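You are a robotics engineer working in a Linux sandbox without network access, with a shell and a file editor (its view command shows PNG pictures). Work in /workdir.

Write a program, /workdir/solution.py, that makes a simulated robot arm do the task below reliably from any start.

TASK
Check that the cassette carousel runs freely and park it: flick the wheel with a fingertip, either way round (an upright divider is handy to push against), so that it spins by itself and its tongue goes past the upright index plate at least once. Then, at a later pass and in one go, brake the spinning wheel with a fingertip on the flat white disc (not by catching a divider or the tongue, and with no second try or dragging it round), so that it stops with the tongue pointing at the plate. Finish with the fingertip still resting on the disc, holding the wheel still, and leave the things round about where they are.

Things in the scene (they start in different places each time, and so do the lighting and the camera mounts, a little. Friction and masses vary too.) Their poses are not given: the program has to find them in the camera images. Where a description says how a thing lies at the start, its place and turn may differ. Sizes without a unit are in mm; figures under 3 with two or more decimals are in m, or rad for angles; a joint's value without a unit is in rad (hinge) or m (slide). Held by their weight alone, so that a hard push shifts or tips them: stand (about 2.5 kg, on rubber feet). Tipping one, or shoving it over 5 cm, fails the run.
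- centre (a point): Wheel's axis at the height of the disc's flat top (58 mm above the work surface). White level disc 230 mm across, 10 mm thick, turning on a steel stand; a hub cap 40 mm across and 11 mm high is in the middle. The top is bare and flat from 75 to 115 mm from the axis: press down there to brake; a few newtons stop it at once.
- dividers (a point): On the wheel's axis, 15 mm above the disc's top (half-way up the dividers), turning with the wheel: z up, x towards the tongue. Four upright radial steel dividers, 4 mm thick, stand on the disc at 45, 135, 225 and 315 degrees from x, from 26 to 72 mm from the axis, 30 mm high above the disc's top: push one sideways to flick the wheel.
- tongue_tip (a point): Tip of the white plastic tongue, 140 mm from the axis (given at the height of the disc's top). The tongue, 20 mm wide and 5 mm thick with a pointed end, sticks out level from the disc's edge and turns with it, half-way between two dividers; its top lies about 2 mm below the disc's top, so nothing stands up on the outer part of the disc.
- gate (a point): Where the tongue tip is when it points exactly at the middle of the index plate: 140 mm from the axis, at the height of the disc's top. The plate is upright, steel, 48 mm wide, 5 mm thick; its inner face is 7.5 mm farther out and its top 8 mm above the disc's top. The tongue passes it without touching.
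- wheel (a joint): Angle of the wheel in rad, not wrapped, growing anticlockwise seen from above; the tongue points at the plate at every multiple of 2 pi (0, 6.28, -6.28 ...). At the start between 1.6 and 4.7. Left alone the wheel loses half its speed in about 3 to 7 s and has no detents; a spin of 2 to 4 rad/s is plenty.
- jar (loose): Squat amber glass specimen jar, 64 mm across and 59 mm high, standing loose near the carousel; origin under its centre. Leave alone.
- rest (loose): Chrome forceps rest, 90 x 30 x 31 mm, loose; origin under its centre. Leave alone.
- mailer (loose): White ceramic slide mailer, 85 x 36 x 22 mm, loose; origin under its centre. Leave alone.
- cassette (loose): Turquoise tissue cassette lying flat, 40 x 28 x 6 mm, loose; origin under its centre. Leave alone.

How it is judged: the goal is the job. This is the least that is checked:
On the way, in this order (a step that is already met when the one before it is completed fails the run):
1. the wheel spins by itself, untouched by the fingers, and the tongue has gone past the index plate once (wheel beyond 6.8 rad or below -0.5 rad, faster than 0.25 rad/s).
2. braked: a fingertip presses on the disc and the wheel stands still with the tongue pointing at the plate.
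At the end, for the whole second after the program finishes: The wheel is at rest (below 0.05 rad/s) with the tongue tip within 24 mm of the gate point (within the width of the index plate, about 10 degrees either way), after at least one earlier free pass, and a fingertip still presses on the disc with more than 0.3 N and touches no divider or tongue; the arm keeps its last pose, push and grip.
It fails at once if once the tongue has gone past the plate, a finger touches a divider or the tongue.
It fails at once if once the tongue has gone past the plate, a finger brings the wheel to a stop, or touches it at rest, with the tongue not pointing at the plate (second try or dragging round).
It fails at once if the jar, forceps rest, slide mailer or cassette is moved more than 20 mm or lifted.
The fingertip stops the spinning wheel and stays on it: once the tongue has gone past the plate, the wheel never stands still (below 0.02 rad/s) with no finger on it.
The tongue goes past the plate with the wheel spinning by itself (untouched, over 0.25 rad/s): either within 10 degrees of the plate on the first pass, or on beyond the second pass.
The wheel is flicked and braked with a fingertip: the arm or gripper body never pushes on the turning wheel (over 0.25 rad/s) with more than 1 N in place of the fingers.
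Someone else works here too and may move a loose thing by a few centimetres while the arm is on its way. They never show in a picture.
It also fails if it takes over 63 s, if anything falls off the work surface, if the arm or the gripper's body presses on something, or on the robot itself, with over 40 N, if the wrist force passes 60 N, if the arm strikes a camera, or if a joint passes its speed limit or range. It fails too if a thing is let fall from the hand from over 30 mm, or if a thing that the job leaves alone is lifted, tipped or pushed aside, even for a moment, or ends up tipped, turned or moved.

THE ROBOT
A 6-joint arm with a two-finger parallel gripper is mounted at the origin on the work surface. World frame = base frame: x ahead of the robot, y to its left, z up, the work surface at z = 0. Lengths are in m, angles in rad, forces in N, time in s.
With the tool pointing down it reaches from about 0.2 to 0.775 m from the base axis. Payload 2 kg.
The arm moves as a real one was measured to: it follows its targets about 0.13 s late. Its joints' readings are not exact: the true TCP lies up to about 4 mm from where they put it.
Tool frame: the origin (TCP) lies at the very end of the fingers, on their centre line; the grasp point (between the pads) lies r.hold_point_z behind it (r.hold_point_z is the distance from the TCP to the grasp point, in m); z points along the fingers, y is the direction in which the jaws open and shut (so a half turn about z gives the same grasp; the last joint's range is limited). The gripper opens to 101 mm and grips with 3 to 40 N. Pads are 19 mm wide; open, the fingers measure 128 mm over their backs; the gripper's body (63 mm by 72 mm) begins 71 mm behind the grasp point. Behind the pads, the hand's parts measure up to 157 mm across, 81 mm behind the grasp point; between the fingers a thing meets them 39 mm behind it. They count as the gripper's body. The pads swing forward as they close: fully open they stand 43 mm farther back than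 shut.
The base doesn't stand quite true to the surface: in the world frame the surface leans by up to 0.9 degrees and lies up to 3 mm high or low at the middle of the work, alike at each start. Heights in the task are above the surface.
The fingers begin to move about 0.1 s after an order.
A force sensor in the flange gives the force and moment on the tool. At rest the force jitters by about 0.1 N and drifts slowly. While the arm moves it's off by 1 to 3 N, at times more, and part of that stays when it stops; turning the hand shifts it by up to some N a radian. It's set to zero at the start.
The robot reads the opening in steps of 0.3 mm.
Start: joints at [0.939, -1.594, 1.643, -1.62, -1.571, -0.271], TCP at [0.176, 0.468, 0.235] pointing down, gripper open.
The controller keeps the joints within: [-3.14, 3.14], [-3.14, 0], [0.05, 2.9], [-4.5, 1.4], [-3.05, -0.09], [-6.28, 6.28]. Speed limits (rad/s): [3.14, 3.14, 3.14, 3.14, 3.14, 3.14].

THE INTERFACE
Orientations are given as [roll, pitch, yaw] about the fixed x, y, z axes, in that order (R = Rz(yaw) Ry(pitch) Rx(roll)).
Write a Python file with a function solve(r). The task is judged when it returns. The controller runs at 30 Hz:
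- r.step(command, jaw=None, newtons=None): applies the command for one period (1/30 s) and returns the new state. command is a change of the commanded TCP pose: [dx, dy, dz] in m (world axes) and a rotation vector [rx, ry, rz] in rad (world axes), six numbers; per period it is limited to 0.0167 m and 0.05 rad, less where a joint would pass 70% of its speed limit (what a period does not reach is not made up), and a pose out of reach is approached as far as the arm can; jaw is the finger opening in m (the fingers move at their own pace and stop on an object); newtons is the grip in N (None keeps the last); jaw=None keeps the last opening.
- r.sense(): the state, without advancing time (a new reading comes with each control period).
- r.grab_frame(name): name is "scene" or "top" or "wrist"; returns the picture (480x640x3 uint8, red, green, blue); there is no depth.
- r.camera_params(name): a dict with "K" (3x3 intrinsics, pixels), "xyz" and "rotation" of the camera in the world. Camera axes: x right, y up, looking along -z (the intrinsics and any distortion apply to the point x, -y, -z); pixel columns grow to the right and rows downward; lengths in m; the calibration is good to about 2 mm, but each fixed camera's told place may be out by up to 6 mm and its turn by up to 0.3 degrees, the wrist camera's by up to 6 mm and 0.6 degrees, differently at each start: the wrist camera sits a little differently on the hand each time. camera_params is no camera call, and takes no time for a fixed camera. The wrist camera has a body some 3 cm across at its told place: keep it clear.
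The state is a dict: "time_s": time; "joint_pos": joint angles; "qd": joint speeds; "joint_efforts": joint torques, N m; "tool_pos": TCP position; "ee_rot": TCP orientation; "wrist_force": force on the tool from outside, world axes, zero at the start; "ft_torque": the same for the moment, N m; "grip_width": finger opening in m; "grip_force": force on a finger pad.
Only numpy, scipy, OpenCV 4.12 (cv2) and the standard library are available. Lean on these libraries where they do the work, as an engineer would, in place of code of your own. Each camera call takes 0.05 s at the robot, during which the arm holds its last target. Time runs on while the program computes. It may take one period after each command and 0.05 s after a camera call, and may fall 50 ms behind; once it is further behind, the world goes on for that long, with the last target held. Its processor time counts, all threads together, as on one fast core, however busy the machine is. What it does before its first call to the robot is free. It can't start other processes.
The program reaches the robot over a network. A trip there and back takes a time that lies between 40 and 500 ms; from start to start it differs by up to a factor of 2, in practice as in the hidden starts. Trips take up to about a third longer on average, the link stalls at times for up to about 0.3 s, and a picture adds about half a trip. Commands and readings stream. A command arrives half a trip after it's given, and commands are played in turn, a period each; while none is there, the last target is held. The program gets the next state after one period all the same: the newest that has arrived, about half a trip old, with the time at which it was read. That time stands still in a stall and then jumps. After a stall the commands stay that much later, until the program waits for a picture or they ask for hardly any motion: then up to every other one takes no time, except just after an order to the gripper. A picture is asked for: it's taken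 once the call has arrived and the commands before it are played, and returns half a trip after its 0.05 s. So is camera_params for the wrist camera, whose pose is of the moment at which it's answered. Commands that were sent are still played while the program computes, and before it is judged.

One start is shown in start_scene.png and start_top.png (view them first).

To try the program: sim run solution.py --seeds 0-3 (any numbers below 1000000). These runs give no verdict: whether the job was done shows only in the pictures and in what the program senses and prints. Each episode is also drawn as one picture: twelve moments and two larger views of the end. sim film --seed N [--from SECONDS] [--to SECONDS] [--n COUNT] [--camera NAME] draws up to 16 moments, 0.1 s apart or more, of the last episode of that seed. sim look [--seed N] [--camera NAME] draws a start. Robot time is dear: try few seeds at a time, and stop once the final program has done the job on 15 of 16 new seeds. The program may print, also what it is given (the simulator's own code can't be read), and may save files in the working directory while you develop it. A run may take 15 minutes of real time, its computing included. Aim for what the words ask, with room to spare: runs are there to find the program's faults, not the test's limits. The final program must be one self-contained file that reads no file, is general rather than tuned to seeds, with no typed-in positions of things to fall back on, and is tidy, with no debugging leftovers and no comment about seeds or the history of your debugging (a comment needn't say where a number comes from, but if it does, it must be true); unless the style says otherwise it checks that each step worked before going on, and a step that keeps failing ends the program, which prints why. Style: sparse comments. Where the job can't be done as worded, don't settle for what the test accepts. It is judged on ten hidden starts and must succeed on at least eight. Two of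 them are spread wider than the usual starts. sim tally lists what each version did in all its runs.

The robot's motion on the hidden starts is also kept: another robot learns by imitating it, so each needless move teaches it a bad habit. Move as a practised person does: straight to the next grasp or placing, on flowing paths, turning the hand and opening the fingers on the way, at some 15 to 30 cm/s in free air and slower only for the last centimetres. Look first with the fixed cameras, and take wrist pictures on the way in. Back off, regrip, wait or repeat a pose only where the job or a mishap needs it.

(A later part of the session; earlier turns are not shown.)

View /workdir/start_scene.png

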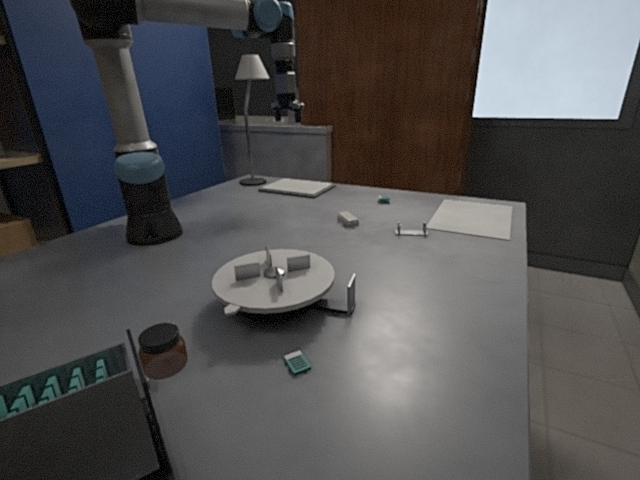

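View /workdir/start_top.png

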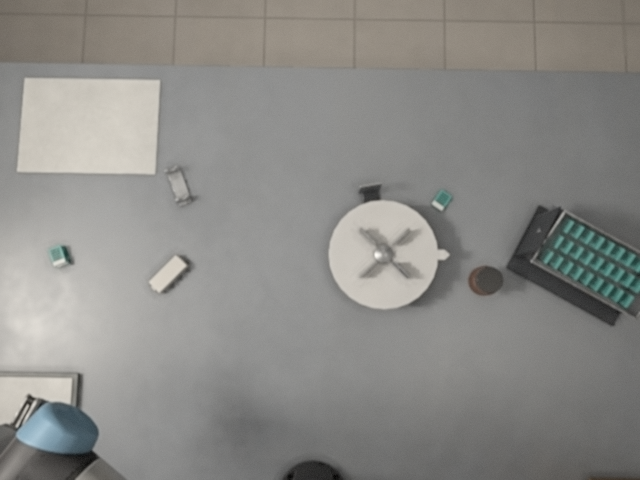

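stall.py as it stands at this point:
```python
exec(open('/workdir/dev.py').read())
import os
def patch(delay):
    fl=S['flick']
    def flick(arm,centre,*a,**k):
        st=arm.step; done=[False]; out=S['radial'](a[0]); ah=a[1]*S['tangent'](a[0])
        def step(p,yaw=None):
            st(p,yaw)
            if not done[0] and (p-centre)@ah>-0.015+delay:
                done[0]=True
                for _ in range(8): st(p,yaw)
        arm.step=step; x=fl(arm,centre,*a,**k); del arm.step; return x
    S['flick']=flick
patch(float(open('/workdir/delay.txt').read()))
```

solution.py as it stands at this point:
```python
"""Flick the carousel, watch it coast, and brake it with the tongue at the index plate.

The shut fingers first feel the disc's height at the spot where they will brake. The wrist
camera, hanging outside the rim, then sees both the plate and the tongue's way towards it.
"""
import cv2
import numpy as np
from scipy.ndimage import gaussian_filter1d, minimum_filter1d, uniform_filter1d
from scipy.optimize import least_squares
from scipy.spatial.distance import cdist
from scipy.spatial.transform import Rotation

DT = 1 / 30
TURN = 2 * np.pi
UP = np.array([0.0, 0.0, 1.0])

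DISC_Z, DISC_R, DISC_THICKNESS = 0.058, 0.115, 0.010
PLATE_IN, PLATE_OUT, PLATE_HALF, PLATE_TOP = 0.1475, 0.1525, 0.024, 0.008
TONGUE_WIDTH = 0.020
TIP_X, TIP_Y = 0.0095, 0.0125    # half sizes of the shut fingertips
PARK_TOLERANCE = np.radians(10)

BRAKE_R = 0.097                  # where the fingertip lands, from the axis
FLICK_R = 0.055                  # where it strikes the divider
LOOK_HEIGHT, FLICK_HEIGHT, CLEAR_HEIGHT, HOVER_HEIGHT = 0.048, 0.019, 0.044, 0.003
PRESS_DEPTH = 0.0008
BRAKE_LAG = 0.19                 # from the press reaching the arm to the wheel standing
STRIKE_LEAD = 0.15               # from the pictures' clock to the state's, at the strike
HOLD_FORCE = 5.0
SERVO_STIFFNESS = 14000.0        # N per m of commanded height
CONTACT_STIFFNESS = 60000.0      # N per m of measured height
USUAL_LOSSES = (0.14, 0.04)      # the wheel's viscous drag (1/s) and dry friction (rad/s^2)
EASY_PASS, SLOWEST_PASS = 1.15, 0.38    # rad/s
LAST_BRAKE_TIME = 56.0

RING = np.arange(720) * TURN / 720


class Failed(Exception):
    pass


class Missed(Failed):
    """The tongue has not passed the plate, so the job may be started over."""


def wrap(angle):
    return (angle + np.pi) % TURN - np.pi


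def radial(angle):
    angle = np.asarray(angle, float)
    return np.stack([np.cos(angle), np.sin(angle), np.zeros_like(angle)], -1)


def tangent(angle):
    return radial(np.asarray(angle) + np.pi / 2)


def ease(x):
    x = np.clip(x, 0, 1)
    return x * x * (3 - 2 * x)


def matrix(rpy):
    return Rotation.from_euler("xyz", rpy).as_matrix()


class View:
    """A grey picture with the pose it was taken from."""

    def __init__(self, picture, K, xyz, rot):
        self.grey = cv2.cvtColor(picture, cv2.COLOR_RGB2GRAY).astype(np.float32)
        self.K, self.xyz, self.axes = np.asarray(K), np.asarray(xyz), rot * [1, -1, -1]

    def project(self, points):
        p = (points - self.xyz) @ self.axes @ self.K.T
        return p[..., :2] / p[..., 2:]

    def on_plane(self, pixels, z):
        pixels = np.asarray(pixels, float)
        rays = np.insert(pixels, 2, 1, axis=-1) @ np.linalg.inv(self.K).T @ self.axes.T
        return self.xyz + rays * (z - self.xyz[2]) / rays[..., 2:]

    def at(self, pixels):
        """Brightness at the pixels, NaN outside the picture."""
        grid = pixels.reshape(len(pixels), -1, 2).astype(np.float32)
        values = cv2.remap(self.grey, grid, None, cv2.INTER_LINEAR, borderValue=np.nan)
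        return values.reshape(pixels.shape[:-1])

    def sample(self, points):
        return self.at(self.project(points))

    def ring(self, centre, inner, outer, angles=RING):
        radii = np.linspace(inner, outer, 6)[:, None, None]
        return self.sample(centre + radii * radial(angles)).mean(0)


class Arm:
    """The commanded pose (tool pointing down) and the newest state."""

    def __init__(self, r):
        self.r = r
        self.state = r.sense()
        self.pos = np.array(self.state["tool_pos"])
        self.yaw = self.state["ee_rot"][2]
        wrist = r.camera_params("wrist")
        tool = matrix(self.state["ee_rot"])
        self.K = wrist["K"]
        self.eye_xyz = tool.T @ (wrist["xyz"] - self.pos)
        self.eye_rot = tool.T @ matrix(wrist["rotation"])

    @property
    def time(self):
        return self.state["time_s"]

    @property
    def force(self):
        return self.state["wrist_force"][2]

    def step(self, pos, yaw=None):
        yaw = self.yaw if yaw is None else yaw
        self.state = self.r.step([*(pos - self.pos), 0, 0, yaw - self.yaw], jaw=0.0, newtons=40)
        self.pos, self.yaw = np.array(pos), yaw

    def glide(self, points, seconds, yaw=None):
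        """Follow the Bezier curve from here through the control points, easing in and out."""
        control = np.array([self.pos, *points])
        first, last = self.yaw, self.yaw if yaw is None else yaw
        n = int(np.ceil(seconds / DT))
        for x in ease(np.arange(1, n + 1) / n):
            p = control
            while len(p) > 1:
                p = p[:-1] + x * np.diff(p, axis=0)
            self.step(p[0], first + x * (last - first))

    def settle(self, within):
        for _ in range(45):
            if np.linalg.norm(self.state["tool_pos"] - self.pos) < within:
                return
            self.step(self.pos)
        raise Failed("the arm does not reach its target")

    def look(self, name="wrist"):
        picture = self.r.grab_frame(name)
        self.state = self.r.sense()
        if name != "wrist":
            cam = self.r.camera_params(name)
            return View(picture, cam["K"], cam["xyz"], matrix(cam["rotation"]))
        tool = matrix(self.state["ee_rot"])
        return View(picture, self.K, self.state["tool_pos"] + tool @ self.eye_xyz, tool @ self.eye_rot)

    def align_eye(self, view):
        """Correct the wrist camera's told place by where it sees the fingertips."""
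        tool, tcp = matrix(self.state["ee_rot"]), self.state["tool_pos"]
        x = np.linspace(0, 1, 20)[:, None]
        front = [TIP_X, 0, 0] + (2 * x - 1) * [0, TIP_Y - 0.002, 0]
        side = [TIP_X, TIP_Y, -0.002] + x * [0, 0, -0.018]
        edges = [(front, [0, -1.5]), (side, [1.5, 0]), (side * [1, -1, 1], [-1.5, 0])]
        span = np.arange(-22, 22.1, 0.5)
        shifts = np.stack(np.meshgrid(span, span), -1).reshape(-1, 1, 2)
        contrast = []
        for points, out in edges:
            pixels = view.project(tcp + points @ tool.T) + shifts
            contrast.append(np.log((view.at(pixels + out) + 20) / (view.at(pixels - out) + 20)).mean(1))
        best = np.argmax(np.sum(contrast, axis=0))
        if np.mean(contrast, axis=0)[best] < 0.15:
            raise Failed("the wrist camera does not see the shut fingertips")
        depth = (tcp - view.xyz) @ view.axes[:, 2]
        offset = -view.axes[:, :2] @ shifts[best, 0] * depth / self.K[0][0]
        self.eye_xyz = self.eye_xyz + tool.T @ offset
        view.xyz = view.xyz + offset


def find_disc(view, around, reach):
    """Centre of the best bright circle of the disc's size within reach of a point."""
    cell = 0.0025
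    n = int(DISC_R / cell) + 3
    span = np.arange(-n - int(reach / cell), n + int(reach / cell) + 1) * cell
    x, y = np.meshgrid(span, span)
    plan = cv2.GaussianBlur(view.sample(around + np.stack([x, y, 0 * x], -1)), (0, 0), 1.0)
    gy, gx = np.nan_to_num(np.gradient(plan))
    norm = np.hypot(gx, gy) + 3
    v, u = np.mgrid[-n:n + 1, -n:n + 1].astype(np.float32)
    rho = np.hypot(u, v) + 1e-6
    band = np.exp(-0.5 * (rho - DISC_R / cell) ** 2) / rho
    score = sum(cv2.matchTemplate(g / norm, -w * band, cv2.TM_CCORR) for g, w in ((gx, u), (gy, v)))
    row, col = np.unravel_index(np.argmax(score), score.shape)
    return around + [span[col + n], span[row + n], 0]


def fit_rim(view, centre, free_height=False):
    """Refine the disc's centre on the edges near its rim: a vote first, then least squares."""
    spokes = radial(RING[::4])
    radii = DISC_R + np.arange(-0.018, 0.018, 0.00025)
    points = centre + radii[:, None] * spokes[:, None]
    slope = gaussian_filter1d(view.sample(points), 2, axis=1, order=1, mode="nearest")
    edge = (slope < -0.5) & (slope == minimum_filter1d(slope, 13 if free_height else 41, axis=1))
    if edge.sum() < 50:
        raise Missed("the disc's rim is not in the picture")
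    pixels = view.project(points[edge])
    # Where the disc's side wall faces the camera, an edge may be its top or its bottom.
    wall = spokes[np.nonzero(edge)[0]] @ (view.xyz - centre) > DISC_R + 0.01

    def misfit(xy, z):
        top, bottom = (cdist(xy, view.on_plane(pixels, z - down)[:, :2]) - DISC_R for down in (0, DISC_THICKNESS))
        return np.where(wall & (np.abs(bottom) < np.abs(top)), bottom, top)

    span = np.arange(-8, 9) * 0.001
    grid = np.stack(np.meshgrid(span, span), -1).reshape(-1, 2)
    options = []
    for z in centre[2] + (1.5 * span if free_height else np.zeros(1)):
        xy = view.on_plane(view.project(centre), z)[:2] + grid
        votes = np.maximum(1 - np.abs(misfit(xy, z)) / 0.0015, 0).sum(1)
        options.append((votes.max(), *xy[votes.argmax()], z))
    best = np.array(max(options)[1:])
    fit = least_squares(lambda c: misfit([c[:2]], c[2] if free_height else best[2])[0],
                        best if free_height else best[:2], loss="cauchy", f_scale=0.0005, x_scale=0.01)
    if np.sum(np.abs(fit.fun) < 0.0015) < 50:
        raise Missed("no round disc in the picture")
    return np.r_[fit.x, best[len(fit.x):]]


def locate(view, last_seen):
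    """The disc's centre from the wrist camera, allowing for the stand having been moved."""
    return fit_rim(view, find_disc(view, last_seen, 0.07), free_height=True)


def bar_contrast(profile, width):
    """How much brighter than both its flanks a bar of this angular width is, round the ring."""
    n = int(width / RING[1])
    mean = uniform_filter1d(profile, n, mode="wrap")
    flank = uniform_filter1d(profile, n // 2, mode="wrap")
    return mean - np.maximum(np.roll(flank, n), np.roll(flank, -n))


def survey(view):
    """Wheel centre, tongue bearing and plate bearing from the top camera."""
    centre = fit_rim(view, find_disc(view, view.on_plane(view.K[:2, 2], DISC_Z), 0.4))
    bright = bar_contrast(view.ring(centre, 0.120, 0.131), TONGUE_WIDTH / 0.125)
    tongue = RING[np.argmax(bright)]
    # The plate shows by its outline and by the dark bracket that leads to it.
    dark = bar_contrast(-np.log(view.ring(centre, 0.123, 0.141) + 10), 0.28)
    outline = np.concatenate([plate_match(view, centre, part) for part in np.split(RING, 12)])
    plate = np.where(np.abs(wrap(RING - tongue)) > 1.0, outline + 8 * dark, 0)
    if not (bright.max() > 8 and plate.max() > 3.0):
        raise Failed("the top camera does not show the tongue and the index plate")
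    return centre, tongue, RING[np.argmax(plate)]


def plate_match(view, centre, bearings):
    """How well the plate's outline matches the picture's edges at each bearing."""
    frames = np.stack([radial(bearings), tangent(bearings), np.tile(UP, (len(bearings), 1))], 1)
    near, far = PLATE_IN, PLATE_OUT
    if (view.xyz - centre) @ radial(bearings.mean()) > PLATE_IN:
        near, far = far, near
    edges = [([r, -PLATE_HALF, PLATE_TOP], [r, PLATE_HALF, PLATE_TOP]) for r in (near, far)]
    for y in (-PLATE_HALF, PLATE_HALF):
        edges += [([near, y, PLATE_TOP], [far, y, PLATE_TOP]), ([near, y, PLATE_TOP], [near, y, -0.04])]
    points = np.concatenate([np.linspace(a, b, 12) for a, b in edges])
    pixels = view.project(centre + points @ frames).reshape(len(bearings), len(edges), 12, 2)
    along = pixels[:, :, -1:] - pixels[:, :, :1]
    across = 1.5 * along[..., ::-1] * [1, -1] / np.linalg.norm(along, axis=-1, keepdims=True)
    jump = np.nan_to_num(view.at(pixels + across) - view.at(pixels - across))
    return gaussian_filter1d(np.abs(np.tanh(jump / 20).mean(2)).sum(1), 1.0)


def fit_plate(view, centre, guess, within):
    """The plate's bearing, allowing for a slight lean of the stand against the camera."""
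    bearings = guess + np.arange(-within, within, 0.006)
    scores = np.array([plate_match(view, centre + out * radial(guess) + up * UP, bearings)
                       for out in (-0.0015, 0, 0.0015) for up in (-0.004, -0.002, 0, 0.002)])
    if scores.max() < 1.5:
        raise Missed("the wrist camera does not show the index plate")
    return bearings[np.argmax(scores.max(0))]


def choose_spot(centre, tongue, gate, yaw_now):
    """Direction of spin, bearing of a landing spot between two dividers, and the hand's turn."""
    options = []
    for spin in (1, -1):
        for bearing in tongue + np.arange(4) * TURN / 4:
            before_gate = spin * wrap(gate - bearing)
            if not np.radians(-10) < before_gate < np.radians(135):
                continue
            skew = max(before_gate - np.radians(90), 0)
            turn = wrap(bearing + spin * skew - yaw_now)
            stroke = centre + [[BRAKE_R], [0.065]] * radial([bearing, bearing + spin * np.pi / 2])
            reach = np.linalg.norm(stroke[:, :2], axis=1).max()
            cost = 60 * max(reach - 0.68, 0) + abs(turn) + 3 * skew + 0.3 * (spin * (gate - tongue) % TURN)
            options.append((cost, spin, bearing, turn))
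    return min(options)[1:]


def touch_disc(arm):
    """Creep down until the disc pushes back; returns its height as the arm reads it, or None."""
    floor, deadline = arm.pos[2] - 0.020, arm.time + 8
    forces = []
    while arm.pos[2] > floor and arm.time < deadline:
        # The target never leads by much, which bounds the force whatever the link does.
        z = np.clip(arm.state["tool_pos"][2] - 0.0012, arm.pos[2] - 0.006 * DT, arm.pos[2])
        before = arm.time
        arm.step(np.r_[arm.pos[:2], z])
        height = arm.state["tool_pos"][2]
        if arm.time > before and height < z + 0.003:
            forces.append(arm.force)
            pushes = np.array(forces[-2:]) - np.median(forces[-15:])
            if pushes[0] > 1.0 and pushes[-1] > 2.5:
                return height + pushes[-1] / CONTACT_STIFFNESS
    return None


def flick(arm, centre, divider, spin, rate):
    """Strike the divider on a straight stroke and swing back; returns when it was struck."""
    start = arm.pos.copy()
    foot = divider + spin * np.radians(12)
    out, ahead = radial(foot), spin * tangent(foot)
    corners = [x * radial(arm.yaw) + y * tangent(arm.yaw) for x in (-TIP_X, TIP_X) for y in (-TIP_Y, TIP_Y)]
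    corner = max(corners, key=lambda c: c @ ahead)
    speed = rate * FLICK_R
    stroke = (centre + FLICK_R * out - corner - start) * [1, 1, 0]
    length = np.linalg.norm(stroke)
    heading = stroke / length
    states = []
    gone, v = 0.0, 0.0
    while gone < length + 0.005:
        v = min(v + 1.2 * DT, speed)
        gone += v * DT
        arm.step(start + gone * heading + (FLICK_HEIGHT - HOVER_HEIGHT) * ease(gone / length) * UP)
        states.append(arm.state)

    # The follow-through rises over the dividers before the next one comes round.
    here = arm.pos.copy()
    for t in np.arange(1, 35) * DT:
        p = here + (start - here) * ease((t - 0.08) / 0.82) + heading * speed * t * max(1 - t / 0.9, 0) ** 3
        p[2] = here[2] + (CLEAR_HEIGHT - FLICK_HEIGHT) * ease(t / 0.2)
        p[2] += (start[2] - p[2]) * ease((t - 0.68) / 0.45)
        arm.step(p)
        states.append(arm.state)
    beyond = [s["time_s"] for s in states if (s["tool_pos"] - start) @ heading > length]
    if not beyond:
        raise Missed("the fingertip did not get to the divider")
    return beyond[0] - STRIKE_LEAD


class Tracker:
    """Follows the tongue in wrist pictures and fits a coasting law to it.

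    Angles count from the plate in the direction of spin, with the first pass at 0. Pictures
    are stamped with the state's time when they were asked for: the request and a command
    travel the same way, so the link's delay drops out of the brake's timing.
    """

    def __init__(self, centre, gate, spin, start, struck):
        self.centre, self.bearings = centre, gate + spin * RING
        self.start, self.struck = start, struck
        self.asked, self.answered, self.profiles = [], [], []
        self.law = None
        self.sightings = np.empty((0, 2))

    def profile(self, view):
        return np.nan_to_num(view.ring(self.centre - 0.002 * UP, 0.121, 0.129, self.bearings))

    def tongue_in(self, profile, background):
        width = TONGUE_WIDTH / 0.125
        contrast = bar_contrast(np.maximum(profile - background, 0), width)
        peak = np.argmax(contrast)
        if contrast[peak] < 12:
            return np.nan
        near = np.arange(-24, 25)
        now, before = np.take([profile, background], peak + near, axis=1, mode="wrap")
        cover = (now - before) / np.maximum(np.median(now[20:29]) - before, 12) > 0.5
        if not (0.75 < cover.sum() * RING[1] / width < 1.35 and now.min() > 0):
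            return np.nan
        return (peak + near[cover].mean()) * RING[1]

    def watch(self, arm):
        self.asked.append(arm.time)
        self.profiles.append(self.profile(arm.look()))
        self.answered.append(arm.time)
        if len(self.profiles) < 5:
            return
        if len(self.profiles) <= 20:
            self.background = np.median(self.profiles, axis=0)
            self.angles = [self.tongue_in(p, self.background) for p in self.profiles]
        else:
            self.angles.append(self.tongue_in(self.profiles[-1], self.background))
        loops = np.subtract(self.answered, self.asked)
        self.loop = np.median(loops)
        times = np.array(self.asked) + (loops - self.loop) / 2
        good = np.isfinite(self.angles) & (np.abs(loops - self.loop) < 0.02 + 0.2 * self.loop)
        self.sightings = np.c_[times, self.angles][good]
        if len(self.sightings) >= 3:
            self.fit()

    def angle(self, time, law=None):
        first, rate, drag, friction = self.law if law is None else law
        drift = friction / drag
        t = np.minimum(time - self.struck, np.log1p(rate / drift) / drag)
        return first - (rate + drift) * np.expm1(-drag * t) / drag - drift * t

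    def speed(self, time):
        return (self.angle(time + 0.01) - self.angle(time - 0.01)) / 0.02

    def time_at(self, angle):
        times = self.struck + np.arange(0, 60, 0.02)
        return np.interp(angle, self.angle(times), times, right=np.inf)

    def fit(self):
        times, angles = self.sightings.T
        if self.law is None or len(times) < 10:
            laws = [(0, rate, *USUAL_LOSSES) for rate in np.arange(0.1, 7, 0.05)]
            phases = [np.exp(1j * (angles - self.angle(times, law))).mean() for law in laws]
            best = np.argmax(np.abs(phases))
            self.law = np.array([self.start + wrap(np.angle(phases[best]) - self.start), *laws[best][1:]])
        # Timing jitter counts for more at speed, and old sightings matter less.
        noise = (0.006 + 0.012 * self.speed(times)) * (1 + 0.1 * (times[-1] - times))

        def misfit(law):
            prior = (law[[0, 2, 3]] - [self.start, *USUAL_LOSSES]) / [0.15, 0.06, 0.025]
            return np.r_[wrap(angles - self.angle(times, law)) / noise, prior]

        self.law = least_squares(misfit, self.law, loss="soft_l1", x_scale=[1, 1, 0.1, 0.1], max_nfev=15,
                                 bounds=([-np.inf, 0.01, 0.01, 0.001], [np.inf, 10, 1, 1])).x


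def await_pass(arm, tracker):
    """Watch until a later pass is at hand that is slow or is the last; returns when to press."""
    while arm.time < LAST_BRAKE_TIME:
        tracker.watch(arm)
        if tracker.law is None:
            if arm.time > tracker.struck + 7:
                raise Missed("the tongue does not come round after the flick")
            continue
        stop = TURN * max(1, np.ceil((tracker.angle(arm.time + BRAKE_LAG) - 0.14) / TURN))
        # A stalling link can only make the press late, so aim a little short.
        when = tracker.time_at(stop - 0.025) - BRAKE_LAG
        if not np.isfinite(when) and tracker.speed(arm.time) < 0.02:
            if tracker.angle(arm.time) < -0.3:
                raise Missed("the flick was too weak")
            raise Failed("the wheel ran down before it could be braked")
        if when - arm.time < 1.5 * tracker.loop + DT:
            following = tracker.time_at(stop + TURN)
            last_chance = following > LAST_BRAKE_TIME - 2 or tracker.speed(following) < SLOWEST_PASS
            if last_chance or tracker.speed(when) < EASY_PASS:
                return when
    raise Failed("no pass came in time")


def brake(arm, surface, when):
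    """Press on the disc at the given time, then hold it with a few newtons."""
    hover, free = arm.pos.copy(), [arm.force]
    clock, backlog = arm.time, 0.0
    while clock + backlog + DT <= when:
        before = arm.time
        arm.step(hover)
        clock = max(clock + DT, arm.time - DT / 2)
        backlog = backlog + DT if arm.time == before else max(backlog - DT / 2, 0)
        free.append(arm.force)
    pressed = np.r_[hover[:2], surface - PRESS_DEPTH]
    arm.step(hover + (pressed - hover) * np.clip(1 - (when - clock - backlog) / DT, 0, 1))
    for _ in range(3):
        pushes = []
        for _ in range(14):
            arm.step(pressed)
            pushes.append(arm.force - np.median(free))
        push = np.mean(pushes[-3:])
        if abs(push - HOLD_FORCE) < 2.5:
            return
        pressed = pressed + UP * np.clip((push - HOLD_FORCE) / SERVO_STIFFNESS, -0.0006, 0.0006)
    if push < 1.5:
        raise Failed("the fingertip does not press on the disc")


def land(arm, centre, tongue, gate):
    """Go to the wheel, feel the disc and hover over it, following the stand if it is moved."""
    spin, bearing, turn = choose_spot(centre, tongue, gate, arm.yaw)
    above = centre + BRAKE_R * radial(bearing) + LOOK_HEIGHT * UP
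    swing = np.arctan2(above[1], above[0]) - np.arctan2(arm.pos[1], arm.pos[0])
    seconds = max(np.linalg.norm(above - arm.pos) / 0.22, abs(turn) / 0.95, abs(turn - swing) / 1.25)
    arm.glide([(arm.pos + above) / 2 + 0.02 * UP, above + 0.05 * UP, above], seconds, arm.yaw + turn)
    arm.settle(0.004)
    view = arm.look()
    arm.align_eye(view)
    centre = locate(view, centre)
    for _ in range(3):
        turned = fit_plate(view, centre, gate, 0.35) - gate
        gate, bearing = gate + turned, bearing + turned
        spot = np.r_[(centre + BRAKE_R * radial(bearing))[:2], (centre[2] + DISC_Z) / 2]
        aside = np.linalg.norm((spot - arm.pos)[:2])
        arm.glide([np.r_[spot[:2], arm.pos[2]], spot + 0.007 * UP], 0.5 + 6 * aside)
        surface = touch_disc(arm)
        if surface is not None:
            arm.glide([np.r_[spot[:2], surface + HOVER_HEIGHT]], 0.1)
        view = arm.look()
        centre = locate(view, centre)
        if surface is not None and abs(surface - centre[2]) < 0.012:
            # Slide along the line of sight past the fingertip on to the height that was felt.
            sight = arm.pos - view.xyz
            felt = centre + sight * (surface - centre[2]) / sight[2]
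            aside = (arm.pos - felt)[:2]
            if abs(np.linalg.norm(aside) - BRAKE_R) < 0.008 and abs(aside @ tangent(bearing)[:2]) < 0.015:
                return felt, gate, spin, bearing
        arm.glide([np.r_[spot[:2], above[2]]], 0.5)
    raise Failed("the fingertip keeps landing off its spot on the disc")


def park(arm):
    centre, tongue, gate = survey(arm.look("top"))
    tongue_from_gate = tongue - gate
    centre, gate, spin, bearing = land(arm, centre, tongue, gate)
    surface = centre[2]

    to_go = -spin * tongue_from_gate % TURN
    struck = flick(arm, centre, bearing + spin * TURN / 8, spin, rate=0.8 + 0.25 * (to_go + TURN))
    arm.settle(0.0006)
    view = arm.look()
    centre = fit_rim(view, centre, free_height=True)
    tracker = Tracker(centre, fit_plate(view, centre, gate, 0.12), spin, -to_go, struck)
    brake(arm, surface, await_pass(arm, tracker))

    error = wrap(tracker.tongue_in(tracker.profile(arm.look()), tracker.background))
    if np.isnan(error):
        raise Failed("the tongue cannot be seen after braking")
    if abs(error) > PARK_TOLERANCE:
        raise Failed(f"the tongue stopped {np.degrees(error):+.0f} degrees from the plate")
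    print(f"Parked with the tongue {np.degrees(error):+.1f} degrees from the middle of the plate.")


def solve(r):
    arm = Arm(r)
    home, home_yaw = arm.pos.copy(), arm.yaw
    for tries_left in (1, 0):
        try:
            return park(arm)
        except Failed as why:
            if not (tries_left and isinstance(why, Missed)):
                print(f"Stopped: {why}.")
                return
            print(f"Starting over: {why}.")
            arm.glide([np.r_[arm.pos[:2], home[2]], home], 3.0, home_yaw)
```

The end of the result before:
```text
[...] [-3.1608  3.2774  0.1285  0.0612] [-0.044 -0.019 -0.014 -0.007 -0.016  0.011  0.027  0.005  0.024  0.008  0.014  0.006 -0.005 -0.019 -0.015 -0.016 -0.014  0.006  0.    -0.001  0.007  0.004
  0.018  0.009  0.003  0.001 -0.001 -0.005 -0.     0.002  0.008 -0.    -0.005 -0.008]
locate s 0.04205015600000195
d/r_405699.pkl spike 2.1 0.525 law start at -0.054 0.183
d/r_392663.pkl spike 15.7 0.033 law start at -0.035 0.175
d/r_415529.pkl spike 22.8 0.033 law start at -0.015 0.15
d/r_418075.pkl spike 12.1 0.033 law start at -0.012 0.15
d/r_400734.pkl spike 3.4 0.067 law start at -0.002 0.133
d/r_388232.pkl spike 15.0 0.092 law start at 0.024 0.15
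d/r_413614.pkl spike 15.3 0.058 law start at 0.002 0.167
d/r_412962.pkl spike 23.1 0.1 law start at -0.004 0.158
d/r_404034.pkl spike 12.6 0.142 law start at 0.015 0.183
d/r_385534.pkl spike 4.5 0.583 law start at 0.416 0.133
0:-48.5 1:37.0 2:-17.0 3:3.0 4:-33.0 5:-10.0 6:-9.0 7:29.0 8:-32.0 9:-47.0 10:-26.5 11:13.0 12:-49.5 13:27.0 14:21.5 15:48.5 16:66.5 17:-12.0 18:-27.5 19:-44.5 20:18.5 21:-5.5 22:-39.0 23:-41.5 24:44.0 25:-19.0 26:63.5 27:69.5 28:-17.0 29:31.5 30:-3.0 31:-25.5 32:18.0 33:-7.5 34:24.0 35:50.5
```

```bash
cd /workdir; python3 - <<'E'
s=open('solution.py').read()
def rep(a,b):
    global s
    assert s.count(a)==1,a
    s=s.replace(a,b)
rep("STRIKE_LEAD = 0.15               # from the pictures' clock to the state's, at the strike\n","STAMP_LEAD = 0.09                # roughly how much earlier a picture is stamped than taken\n")
rep("beyond[0] - STRIKE_LEAD","beyond[0] - STAMP_LEAD")
rep("import cv2\n","from contextlib import suppress\n\nimport cv2\n")
rep("""        picture = self.r.grab_frame(name)
""","""        self.asked = self.time
        picture = self.r.grab_frame(name)
""")
rep("""        self.yaw = self.state["ee_rot"][2]
""","""        self.yaw = self.state["ee_rot"][2]
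        self.asked = self.time
""")
rep("""    def watch(self, arm):
        self.asked.append(arm.time)
        self.profiles.append(self.profile(arm.look()))
""","""    def add(self, arm, view):
        self.asked.append(arm.asked)
        self.profiles.append(self.profile(view))
""")
rep("tracker.watch(arm)","tracker.add(arm, arm.look())")
rep("""    arm.settle(0.0006)
    view = arm.look()
    centre = fit_rim(view, centre, free_height=True)
    tracker = Tracker(centre, fit_plate(view, centre, gate, 0.12), spin, -to_go, struck)
""","""    arm.settle(0.002)
    view = arm.look()
    with suppress(Missed):
        centre = fit_rim(view, centre, free_height=True)
        gate = fit_plate(view, centre, gate, 0.1)
    tracker = Tracker(centre, gate, spin, -to_go, struck)
    tracker.add(arm, view)
""")
rep("        self.law = None\n","        self.angles, self.background, self.loop, self.law = [], None, None, None\n")
rep("home], 3.0, home_yaw)","home], 3.8, home_yaw)")
open('solution.py','w').write(s)
E
cat solution.py
cat > weak.py <<'E'
exec(open('/workdir/dev.py').read())
fl=S['flick']; n=[0]
def flick(*a,rate):
    n[0]+=1; return fl(*a,rate=0.35 if n[0]==1 else rate)
S['flick']=flick
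E
sim run weak.py --seeds 30 | grep -v fit_
```

```text
"""Flick the carousel, watch it coast, and brake it with the tongue at the index plate.

The shut fingers first feel the disc's height at the spot where they will brake. The wrist
camera, hanging outside the rim, then sees both the plate and the tongue's way towards it.
"""
from contextlib import suppress

import cv2
import numpy as np
from scipy.ndimage import gaussian_filter1d, minimum_filter1d, uniform_filter1d
from scipy.optimize import least_squares
from scipy.spatial.distance import cdist
from scipy.spatial.transform import Rotation

DT = 1 / 30
TURN = 2 * np.pi
UP = np.array([0.0, 0.0, 1.0])

DISC_Z, DISC_R, DISC_THICKNESS = 0.058, 0.115, 0.010
PLATE_IN, PLATE_OUT, PLATE_HALF, PLATE_TOP = 0.1475, 0.1525, 0.024, 0.008
TONGUE_WIDTH = 0.020
TIP_X, TIP_Y = 0.0095, 0.0125    # half sizes of the shut fingertips
PARK_TOLERANCE = np.radians(10)

BRAKE_R = 0.097                  # where the fingertip lands, from the axis
FLICK_R = 0.055                  # where it strikes the divider
LOOK_HEIGHT, FLICK_HEIGHT, CLEAR_HEIGHT, HOVER_HEIGHT = 0.048, 0.019, 0.044, 0.003
PRESS_DEPTH = 0.0008
BRAKE_LAG = 0.19                 # from the press reaching the arm to the wheel standing
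STAMP_LEAD = 0.09                # roughly how much earlier a picture is stamped than taken
HOLD_FORCE = 5.0
SERVO_STIFFNESS = 14000.0        # N per m of commanded height
CONTACT_STIFFNESS = 60000.0      # N per m of measured height
USUAL_LOSSES = (0.14, 0.04)      # the wheel's viscous drag (1/s) and dry friction (rad/s^2)
EASY_PASS, SLOWEST_PASS = 1.15, 0.38    # rad/s
LAST_BRAKE_TIME = 56.0

RING = np.arange(720) * TURN / 720


class Failed(Exception):
    pass


class Missed(Failed):
    """The tongue has not passed the plate, so the job may be started over."""


def wrap(angle):
    return (angle + np.pi) % TURN - np.pi


def radial(angle):
    angle = np.asarray(angle, float)
    return np.stack([np.cos(angle), np.sin(angle), np.zeros_like(angle)], -1)


def tangent(angle):
    return radial(np.asarray(angle) + np.pi / 2)


def ease(x):
    x = np.clip(x, 0, 1)
    return x * x * (3 - 2 * x)


def matrix(rpy):
    return Rotation.from_euler("xyz", rpy).as_matrix()


class View:
    """A grey picture with the pose it was taken from."""

    def __init__(self, picture, K, xyz, rot):
        self.grey = cv2.cvtColor(picture, cv2.COLOR_RGB2GRAY).astype(np.float32)
        self.K, self.xyz, self.axes = np.asarray(K), np.asarray(xyz), rot * [1, -1, -1]

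    def project(self, points):
        p = (points - self.xyz) @ self.axes @ self.K.T
        return p[..., :2] / p[..., 2:]

    def on_plane(self, pixels, z):
        pixels = np.asarray(pixels, float)
        rays = np.insert(pixels, 2, 1, axis=-1) @ np.linalg.inv(self.K).T @ self.axes.T
        return self.xyz + rays * (z - self.xyz[2]) / rays[..., 2:]

    def at(self, pixels):
        """Brightness at the pixels, NaN outside the picture."""
        grid = pixels.reshape(len(pixels), -1, 2).astype(np.float32)
        values = cv2.remap(self.grey, grid, None, cv2.INTER_LINEAR, borderValue=np.nan)
        return values.reshape(pixels.shape[:-1])

    def sample(self, points):
        return self.at(self.project(points))

    def ring(self, centre, inner, outer, angles=RING):
        radii = np.linspace(inner, outer, 6)[:, None, None]
        return self.sample(centre + radii * radial(angles)).mean(0)


class Arm:
    """The commanded pose (tool pointing down) and the newest state."""

    def __init__(self, r):
        self.r = r
        self.state = r.sense()
        self.pos = np.array(self.state["tool_pos"])
        self.yaw = self.state["ee_rot"][2]
        self.asked = self.time
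        wrist = r.camera_params("wrist")
        tool = matrix(self.state["ee_rot"])
        self.K = wrist["K"]
        self.eye_xyz = tool.T @ (wrist["xyz"] - self.pos)
        self.eye_rot = tool.T @ matrix(wrist["rotation"])

    @property
    def time(self):
        return self.state["time_s"]

    @property
    def force(self):
        return self.state["wrist_force"][2]

    def step(self, pos, yaw=None):
        yaw = self.yaw if yaw is None else yaw
        self.state = self.r.step([*(pos - self.pos), 0, 0, yaw - self.yaw], jaw=0.0, newtons=40)
        self.pos, self.yaw = np.array(pos), yaw

    def glide(self, points, seconds, yaw=None):
        """Follow the Bezier curve from here through the control points, easing in and out."""
        control = np.array([self.pos, *points])
        first, last = self.yaw, self.yaw if yaw is None else yaw
        n = int(np.ceil(seconds / DT))
        for x in ease(np.arange(1, n + 1) / n):
            p = control
            while len(p) > 1:
                p = p[:-1] + x * np.diff(p, axis=0)
            self.step(p[0], first + x * (last - first))

    def settle(self, within):
        for _ in range(45):
            if np.linalg.norm(self.state["tool_pos"] - self.pos) < within:
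                return
            self.step(self.pos)
        raise Failed("the arm does not reach its target")

    def look(self, name="wrist"):
        self.asked = self.time
        picture = self.r.grab_frame(name)
        self.state = self.r.sense()
        if name != "wrist":
            cam = self.r.camera_params(name)
            return View(picture, cam["K"], cam["xyz"], matrix(cam["rotation"]))
        tool = matrix(self.state["ee_rot"])
        return View(picture, self.K, self.state["tool_pos"] + tool @ self.eye_xyz, tool @ self.eye_rot)

    def align_eye(self, view):
        """Correct the wrist camera's told place by where it sees the fingertips."""
        tool, tcp = matrix(self.state["ee_rot"]), self.state["tool_pos"]
        x = np.linspace(0, 1, 20)[:, None]
        front = [TIP_X, 0, 0] + (2 * x - 1) * [0, TIP_Y - 0.002, 0]
        side = [TIP_X, TIP_Y, -0.002] + x * [0, 0, -0.018]
        edges = [(front, [0, -1.5]), (side, [1.5, 0]), (side * [1, -1, 1], [-1.5, 0])]
        span = np.arange(-22, 22.1, 0.5)
        shifts = np.stack(np.meshgrid(span, span), -1).reshape(-1, 1, 2)
        contrast = []
        for points, out in edges:
            pixels = view.project(tcp + points @ tool.T) + shifts
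            contrast.append(np.log((view.at(pixels + out) + 20) / (view.at(pixels - out) + 20)).mean(1))
        best = np.argmax(np.sum(contrast, axis=0))
        if np.mean(contrast, axis=0)[best] < 0.15:
            raise Failed("the wrist camera does not see the shut fingertips")
        depth = (tcp - view.xyz) @ view.axes[:, 2]
        offset = -view.axes[:, :2] @ shifts[best, 0] * depth / self.K[0][0]
        self.eye_xyz = self.eye_xyz + tool.T @ offset
        view.xyz = view.xyz + offset


def find_disc(view, around, reach):
    """Centre of the best bright circle of the disc's size within reach of a point."""
    cell = 0.0025
    n = int(DISC_R / cell) + 3
    span = np.arange(-n - int(reach / cell), n + int(reach / cell) + 1) * cell
    x, y = np.meshgrid(span, span)
    plan = cv2.GaussianBlur(view.sample(around + np.stack([x, y, 0 * x], -1)), (0, 0), 1.0)
    gy, gx = np.nan_to_num(np.gradient(plan))
    norm = np.hypot(gx, gy) + 3
    v, u = np.mgrid[-n:n + 1, -n:n + 1].astype(np.float32)
    rho = np.hypot(u, v) + 1e-6
    band = np.exp(-0.5 * (rho - DISC_R / cell) ** 2) / rho
    score = sum(cv2.matchTemplate(g / norm, -w * band, cv2.TM_CCORR) for g, w in ((gx, u), (gy, v)))
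    row, col = np.unravel_index(np.argmax(score), score.shape)
    return around + [span[col + n], span[row + n], 0]


def fit_rim(view, centre, free_height=False):
    """Refine the disc's centre on the edges near its rim: a vote first, then least squares."""
    spokes = radial(RING[::4])
    radii = DISC_R + np.arange(-0.018, 0.018, 0.00025)
    points = centre + radii[:, None] * spokes[:, None]
    slope = gaussian_filter1d(view.sample(points), 2, axis=1, order=1, mode="nearest")
    edge = (slope < -0.5) & (slope == minimum_filter1d(slope, 13 if free_height else 41, axis=1))
    if edge.sum() < 50:
        raise Missed("the disc's rim is not in the picture")
    pixels = view.project(points[edge])
    # Where the disc's side wall faces the camera, an edge may be its top or its bottom.
    wall = spokes[np.nonzero(edge)[0]] @ (view.xyz - centre) > DISC_R + 0.01

    def misfit(xy, z):
        top, bottom = (cdist(xy, view.on_plane(pixels, z - down)[:, :2]) - DISC_R for down in (0, DISC_THICKNESS))
        return np.where(wall & (np.abs(bottom) < np.abs(top)), bottom, top)

    span = np.arange(-8, 9) * 0.001
    grid = np.stack(np.meshgrid(span, span), -1).reshape(-1, 2)
    options = []
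    for z in centre[2] + (1.5 * span if free_height else np.zeros(1)):
        xy = view.on_plane(view.project(centre), z)[:2] + grid
        votes = np.maximum(1 - np.abs(misfit(xy, z)) / 0.0015, 0).sum(1)
        options.append((votes.max(), *xy[votes.argmax()], z))
    best = np.array(max(options)[1:])
    fit = least_squares(lambda c: misfit([c[:2]], c[2] if free_height else best[2])[0],
                        best if free_height else best[:2], loss="cauchy", f_scale=0.0005, x_scale=0.01)
    if np.sum(np.abs(fit.fun) < 0.0015) < 50:
        raise Missed("no round disc in the picture")
    return np.r_[fit.x, best[len(fit.x):]]


def locate(view, last_seen):
    """The disc's centre from the wrist camera, allowing for the stand having been moved."""
    return fit_rim(view, find_disc(view, last_seen, 0.07), free_height=True)


def bar_contrast(profile, width):
    """How much brighter than both its flanks a bar of this angular width is, round the ring."""
    n = int(width / RING[1])
    mean = uniform_filter1d(profile, n, mode="wrap")
    flank = uniform_filter1d(profile, n // 2, mode="wrap")
    return mean - np.maximum(np.roll(flank, n), np.roll(flank, -n))


def survey(view):
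    """Wheel centre, tongue bearing and plate bearing from the top camera."""
    centre = fit_rim(view, find_disc(view, view.on_plane(view.K[:2, 2], DISC_Z), 0.4))
    bright = bar_contrast(view.ring(centre, 0.120, 0.131), TONGUE_WIDTH / 0.125)
    tongue = RING[np.argmax(bright)]
    # The plate shows by its outline and by the dark bracket that leads to it.
    dark = bar_contrast(-np.log(view.ring(centre, 0.123, 0.141) + 10), 0.28)
    outline = np.concatenate([plate_match(view, centre, part) for part in np.split(RING, 12)])
    plate = np.where(np.abs(wrap(RING - tongue)) > 1.0, outline + 8 * dark, 0)
    if not (bright.max() > 8 and plate.max() > 3.0):
        raise Failed("the top camera does not show the tongue and the index plate")
    return centre, tongue, RING[np.argmax(plate)]


def plate_match(view, centre, bearings):
    """How well the plate's outline matches the picture's edges at each bearing."""
    frames = np.stack([radial(bearings), tangent(bearings), np.tile(UP, (len(bearings), 1))], 1)
    near, far = PLATE_IN, PLATE_OUT
    if (view.xyz - centre) @ radial(bearings.mean()) > PLATE_IN:
        near, far = far, near
    edges = [([r, -PLATE_HALF, PLATE_TOP], [r, PLATE_HALF, PLATE_TOP]) for r in (near, far)]
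    for y in (-PLATE_HALF, PLATE_HALF):
        edges += [([near, y, PLATE_TOP], [far, y, PLATE_TOP]), ([near, y, PLATE_TOP], [near, y, -0.04])]
    points = np.concatenate([np.linspace(a, b, 12) for a, b in edges])
    pixels = view.project(centre + points @ frames).reshape(len(bearings), len(edges), 12, 2)
    along = pixels[:, :, -1:] - pixels[:, :, :1]
    across = 1.5 * along[..., ::-1] * [1, -1] / np.linalg.norm(along, axis=-1, keepdims=True)
    jump = np.nan_to_num(view.at(pixels + across) - view.at(pixels - across))
    return gaussian_filter1d(np.abs(np.tanh(jump / 20).mean(2)).sum(1), 1.0)


def fit_plate(view, centre, guess, within):
    """The plate's bearing, allowing for a slight lean of the stand against the camera."""
    bearings = guess + np.arange(-within, within, 0.006)
    scores = np.array([plate_match(view, centre + out * radial(guess) + up * UP, bearings)
                       for out in (-0.0015, 0, 0.0015) for up in (-0.004, -0.002, 0, 0.002)])
    if scores.max() < 1.5:
        raise Missed("the wrist camera does not show the index plate")
    return bearings[np.argmax(scores.max(0))]


def choose_spot(centre, tongue, gate, yaw_now):
    """Direction of spin, bearing of a landing spot between two dividers, and the hand's turn."""
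    options = []
    for spin in (1, -1):
        for bearing in tongue + np.arange(4) * TURN / 4:
            before_gate = spin * wrap(gate - bearing)
            if not np.radians(-10) < before_gate < np.radians(135):
                continue
            skew = max(before_gate - np.radians(90), 0)
            turn = wrap(bearing + spin * skew - yaw_now)
            stroke = centre + [[BRAKE_R], [0.065]] * radial([bearing, bearing + spin * np.pi / 2])
            reach = np.linalg.norm(stroke[:, :2], axis=1).max()
            cost = 60 * max(reach - 0.68, 0) + abs(turn) + 3 * skew + 0.3 * (spin * (gate - tongue) % TURN)
            options.append((cost, spin, bearing, turn))
    return min(options)[1:]


def touch_disc(arm):
    """Creep down until the disc pushes back; returns its height as the arm reads it, or None."""
    floor, deadline = arm.pos[2] - 0.020, arm.time + 8
    forces = []
    while arm.pos[2] > floor and arm.time < deadline:
        # The target never leads by much, which bounds the force whatever the link does.
        z = np.clip(arm.state["tool_pos"][2] - 0.0012, arm.pos[2] - 0.006 * DT, arm.pos[2])
        before = arm.time
        arm.step(np.r_[arm.pos[:2], z])
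        height = arm.state["tool_pos"][2]
        if arm.time > before and height < z + 0.003:
            forces.append(arm.force)
            pushes = np.array(forces[-2:]) - np.median(forces[-15:])
            if pushes[0] > 1.0 and pushes[-1] > 2.5:
                return height + pushes[-1] / CONTACT_STIFFNESS
    return None


def flick(arm, centre, divider, spin, rate):
    """Strike the divider on a straight stroke and swing back; returns when it was struck."""
    start = arm.pos.copy()
    foot = divider + spin * np.radians(12)
    out, ahead = radial(foot), spin * tangent(foot)
    corners = [x * radial(arm.yaw) + y * tangent(arm.yaw) for x in (-TIP_X, TIP_X) for y in (-TIP_Y, TIP_Y)]
    corner = max(corners, key=lambda c: c @ ahead)
    speed = rate * FLICK_R
    stroke = (centre + FLICK_R * out - corner - start) * [1, 1, 0]
    length = np.linalg.norm(stroke)
    heading = stroke / length
    states = []
    gone, v = 0.0, 0.0
    while gone < length + 0.005:
        v = min(v + 1.2 * DT, speed)
        gone += v * DT
        arm.step(start + gone * heading + (FLICK_HEIGHT - HOVER_HEIGHT) * ease(gone / length) * UP)
        states.append(arm.state)

    # The follow-through rises over the dividers before the next one comes round.
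    here = arm.pos.copy()
    for t in np.arange(1, 35) * DT:
        p = here + (start - here) * ease((t - 0.08) / 0.82) + heading * speed * t * max(1 - t / 0.9, 0) ** 3
        p[2] = here[2] + (CLEAR_HEIGHT - FLICK_HEIGHT) * ease(t / 0.2)
        p[2] += (start[2] - p[2]) * ease((t - 0.68) / 0.45)
        arm.step(p)
        states.append(arm.state)
    beyond = [s["time_s"] for s in states if (s["tool_pos"] - start) @ heading > length]
    if not beyond:
        raise Missed("the fingertip did not get to the divider")
    return beyond[0] - STAMP_LEAD


class Tracker:
    """Follows the tongue in wrist pictures and fits a coasting law to it.

    Angles count from the plate in the direction of spin, with the first pass at 0. Pictures
    are stamped with the state's time when they were asked for: the request and a command
    travel the same way, so the link's delay drops out of the brake's timing.
    """

    def __init__(self, centre, gate, spin, start, struck):
        self.centre, self.bearings = centre, gate + spin * RING
        self.start, self.struck = start, struck
        self.asked, self.answered, self.profiles = [], [], []
        self.angles, self.background, self.loop, self.law = [], None, None, None
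        self.sightings = np.empty((0, 2))

    def profile(self, view):
        return np.nan_to_num(view.ring(self.centre - 0.002 * UP, 0.121, 0.129, self.bearings))

    def tongue_in(self, profile, background):
        width = TONGUE_WIDTH / 0.125
        contrast = bar_contrast(np.maximum(profile - background, 0), width)
        peak = np.argmax(contrast)
        if contrast[peak] < 12:
            return np.nan
        near = np.arange(-24, 25)
        now, before = np.take([profile, background], peak + near, axis=1, mode="wrap")
        cover = (now - before) / np.maximum(np.median(now[20:29]) - before, 12) > 0.5
        if not (0.75 < cover.sum() * RING[1] / width < 1.35 and now.min() > 0):
            return np.nan
        return (peak + near[cover].mean()) * RING[1]

    def add(self, arm, view):
        self.asked.append(arm.asked)
        self.profiles.append(self.profile(view))
        self.answered.append(arm.time)
        if len(self.profiles) < 5:
            return
        if len(self.profiles) <= 20:
            self.background = np.median(self.profiles, axis=0)
            self.angles = [self.tongue_in(p, self.background) for p in self.profiles]
        else:
            self.angles.append(self.tongue_in(self.profiles[-1], self.background))
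        loops = np.subtract(self.answered, self.asked)
        self.loop = np.median(loops)
        times = np.array(self.asked) + (loops - self.loop) / 2
        good = np.isfinite(self.angles) & (np.abs(loops - self.loop) < 0.02 + 0.2 * self.loop)
        self.sightings = np.c_[times, self.angles][good]
        if len(self.sightings) >= 3:
            self.fit()

    def angle(self, time, law=None):
        first, rate, drag, friction = self.law if law is None else law
        drift = friction / drag
        t = np.minimum(time - self.struck, np.log1p(rate / drift) / drag)
        return first - (rate + drift) * np.expm1(-drag * t) / drag - drift * t

    def speed(self, time):
        return (self.angle(time + 0.01) - self.angle(time - 0.01)) / 0.02

    def time_at(self, angle):
        times = self.struck + np.arange(0, 60, 0.02)
        return np.interp(angle, self.angle(times), times, right=np.inf)

    def fit(self):
        times, angles = self.sightings.T
        if self.law is None or len(times) < 10:
            laws = [(0, rate, *USUAL_LOSSES) for rate in np.arange(0.1, 7, 0.05)]
            phases = [np.exp(1j * (angles - self.angle(times, law))).mean() for law in laws]
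            best = np.argmax(np.abs(phases))
            self.law = np.array([self.start + wrap(np.angle(phases[best]) - self.start), *laws[best][1:]])
        # Timing jitter counts for more at speed, and old sightings matter less.
        noise = (0.006 + 0.012 * self.speed(times)) * (1 + 0.1 * (times[-1] - times))

        def misfit(law):
            prior = (law[[0, 2, 3]] - [self.start, *USUAL_LOSSES]) / [0.15, 0.06, 0.025]
            return np.r_[wrap(angles - self.angle(times, law)) / noise, prior]

        self.law = least_squares(misfit, self.law, loss="soft_l1", x_scale=[1, 1, 0.1, 0.1], max_nfev=15,
                                 bounds=([-np.inf, 0.01, 0.01, 0.001], [np.inf, 10, 1, 1])).x


def await_pass(arm, tracker):
    """Watch until a later pass is at hand that is slow or is the last; returns when to press."""
    while arm.time < LAST_BRAKE_TIME:
        tracker.add(arm, arm.look())
        if tracker.law is None:
            if arm.time > tracker.struck + 7:
                raise Missed("the tongue does not come round after the flick")
            continue
        stop = TURN * max(1, np.ceil((tracker.angle(arm.time + BRAKE_LAG) - 0.14) / TURN))
        # A stalling link can only make the press late, so aim a little short.
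        when = tracker.time_at(stop - 0.025) - BRAKE_LAG
        if not np.isfinite(when) and tracker.speed(arm.time) < 0.02:
            if tracker.angle(arm.time) < -0.3:
                raise Missed("the flick was too weak")
            raise Failed("the wheel ran down before it could be braked")
        if when - arm.time < 1.5 * tracker.loop + DT:
            following = tracker.time_at(stop + TURN)
            last_chance = following > LAST_BRAKE_TIME - 2 or tracker.speed(following) < SLOWEST_PASS
            if last_chance or tracker.speed(when) < EASY_PASS:
                return when
    raise Failed("no pass came in time")


def brake(arm, surface, when):
    """Press on the disc at the given time, then hold it with a few newtons."""
    hover, free = arm.pos.copy(), [arm.force]
    clock, backlog = arm.time, 0.0
    while clock + backlog + DT <= when:
        before = arm.time
        arm.step(hover)
        clock = max(clock + DT, arm.time - DT / 2)
        backlog = backlog + DT if arm.time == before else max(backlog - DT / 2, 0)
        free.append(arm.force)
    pressed = np.r_[hover[:2], surface - PRESS_DEPTH]
    arm.step(hover + (pressed - hover) * np.clip(1 - (when - clock - backlog) / DT, 0, 1))
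    for _ in range(3):
        pushes = []
        for _ in range(14):
            arm.step(pressed)
            pushes.append(arm.force - np.median(free))
        push = np.mean(pushes[-3:])
        if abs(push - HOLD_FORCE) < 2.5:
            return
        pressed = pressed + UP * np.clip((push - HOLD_FORCE) / SERVO_STIFFNESS, -0.0006, 0.0006)
    if push < 1.5:
        raise Failed("the fingertip does not press on the disc")


def land(arm, centre, tongue, gate):
    """Go to the wheel, feel the disc and hover over it, following the stand if it is moved."""
    spin, bearing, turn = choose_spot(centre, tongue, gate, arm.yaw)
    above = centre + BRAKE_R * radial(bearing) + LOOK_HEIGHT * UP
    swing = np.arctan2(above[1], above[0]) - np.arctan2(arm.pos[1], arm.pos[0])
    seconds = max(np.linalg.norm(above - arm.pos) / 0.22, abs(turn) / 0.95, abs(turn - swing) / 1.25)
    arm.glide([(arm.pos + above) / 2 + 0.02 * UP, above + 0.05 * UP, above], seconds, arm.yaw + turn)
    arm.settle(0.004)
    view = arm.look()
    arm.align_eye(view)
    centre = locate(view, centre)
    for _ in range(3):
        turned = fit_plate(view, centre, gate, 0.35) - gate
        gate, bearing = gate + turned, bearing + turned
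        spot = np.r_[(centre + BRAKE_R * radial(bearing))[:2], (centre[2] + DISC_Z) / 2]
        aside = np.linalg.norm((spot - arm.pos)[:2])
        arm.glide([np.r_[spot[:2], arm.pos[2]], spot + 0.007 * UP], 0.5 + 6 * aside)
        surface = touch_disc(arm)
        if surface is not None:
            arm.glide([np.r_[spot[:2], surface + HOVER_HEIGHT]], 0.1)
        view = arm.look()
        centre = locate(view, centre)
        if surface is not None and abs(surface - centre[2]) < 0.012:
            # Slide along the line of sight past the fingertip on to the height that was felt.
            sight = arm.pos - view.xyz
            felt = centre + sight * (surface - centre[2]) / sight[2]
            aside = (arm.pos - felt)[:2]
            if abs(np.linalg.norm(aside) - BRAKE_R) < 0.008 and abs(aside @ tangent(bearing)[:2]) < 0.015:
                return felt, gate, spin, bearing
        arm.glide([np.r_[spot[:2], above[2]]], 0.5)
    raise Failed("the fingertip keeps landing off its spot on the disc")


def park(arm):
    centre, tongue, gate = survey(arm.look("top"))
    tongue_from_gate = tongue - gate
    centre, gate, spin, bearing = land(arm, centre, tongue, gate)
    surface = centre[2]

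    to_go = -spin * tongue_from_gate % TURN
    struck = flick(arm, centre, bearing + spin * TURN / 8, spin, rate=0.8 + 0.25 * (to_go + TURN))
    arm.settle(0.002)
    view = arm.look()
    with suppress(Missed):
        centre = fit_rim(view, centre, free_height=True)
        gate = fit_plate(view, centre, gate, 0.1)
    tracker = Tracker(centre, gate, spin, -to_go, struck)
    tracker.add(arm, view)
    brake(arm, surface, await_pass(arm, tracker))

    error = wrap(tracker.tongue_in(tracker.profile(arm.look()), tracker.background))
    if np.isnan(error):
        raise Failed("the tongue cannot be seen after braking")
    if abs(error) > PARK_TOLERANCE:
        raise Failed(f"the tongue stopped {np.degrees(error):+.0f} degrees from the plate")
    print(f"Parked with the tongue {np.degrees(error):+.1f} degrees from the middle of the plate.")


def solve(r):
    arm = Arm(r)
    home, home_yaw = arm.pos.copy(), arm.yaw
    for tries_left in (1, 0):
        try:
            return park(arm)
        except Failed as why:
            if not (tries_left and isinstance(why, Missed)):
                print(f"Stopped: {why}.")
                return
            print(f"Starting over: {why}.")
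            arm.glide([np.r_[arm.pos[:2], home[2]], home], 3.8, home_yaw)
seed 30: ran (39.98 s, 0.17 s of it while the program computed)
  peaks (forces smoothed over 0.04 s; joint_speed as a share of its limit): {'wrist_N': 9.01, 'joint_speed': 0.32}
  printed:
    0.19 survey (0.032) (array([ 0.4738, -0.0384,  0.058 ]), np.float64(4.127703680966589), np.float64(0.09599310885968812)) 
    0.19 choose_spot (0.001) (-1, np.float64(7.269296334556382), np.float64(-0.2238849726222334)) 
    4.38 touch_disc (0.028) 0.0609212247707778 
    9.43 flick (0.122) 8.1433 {'rate': np.float64(3.378723969821622)}
    Starting over: the tongue does not come round after the flick.
    19.35 survey (0.022) (array([ 0.4739, -0.0384,  0.058 ]), np.float64(2.9321531433504737), np.float64(0.09599310885968812)) 
    19.35 choose_spot (0.000) (-1, np.float64(7.644542123735164), np.float64(0.1513608165565472)) 
    23.35 touch_disc (0.019) 0.061194432961231116 
    25.18 flick (0.033) 24.1683 {'rate': np.float64(3.0798363354175926)}
    36.87 await_pass (0.607) 37.03311165428782 
    37.97 brake (0.033) None 
    Parked with the tongue -2.5 degrees from the middle of the plate.
    law [-2.8077  3.5477  0.1292  0.0142] start -2.84 n 56 86 res 0.017 0.043 loop 0.133
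    pass 3.0 speed 0.57
    endF [0.1 0.1 6.5]
    id 394589
seed 30 drawn, picture: /workdir/pics/film_23_30.png
1 run
```

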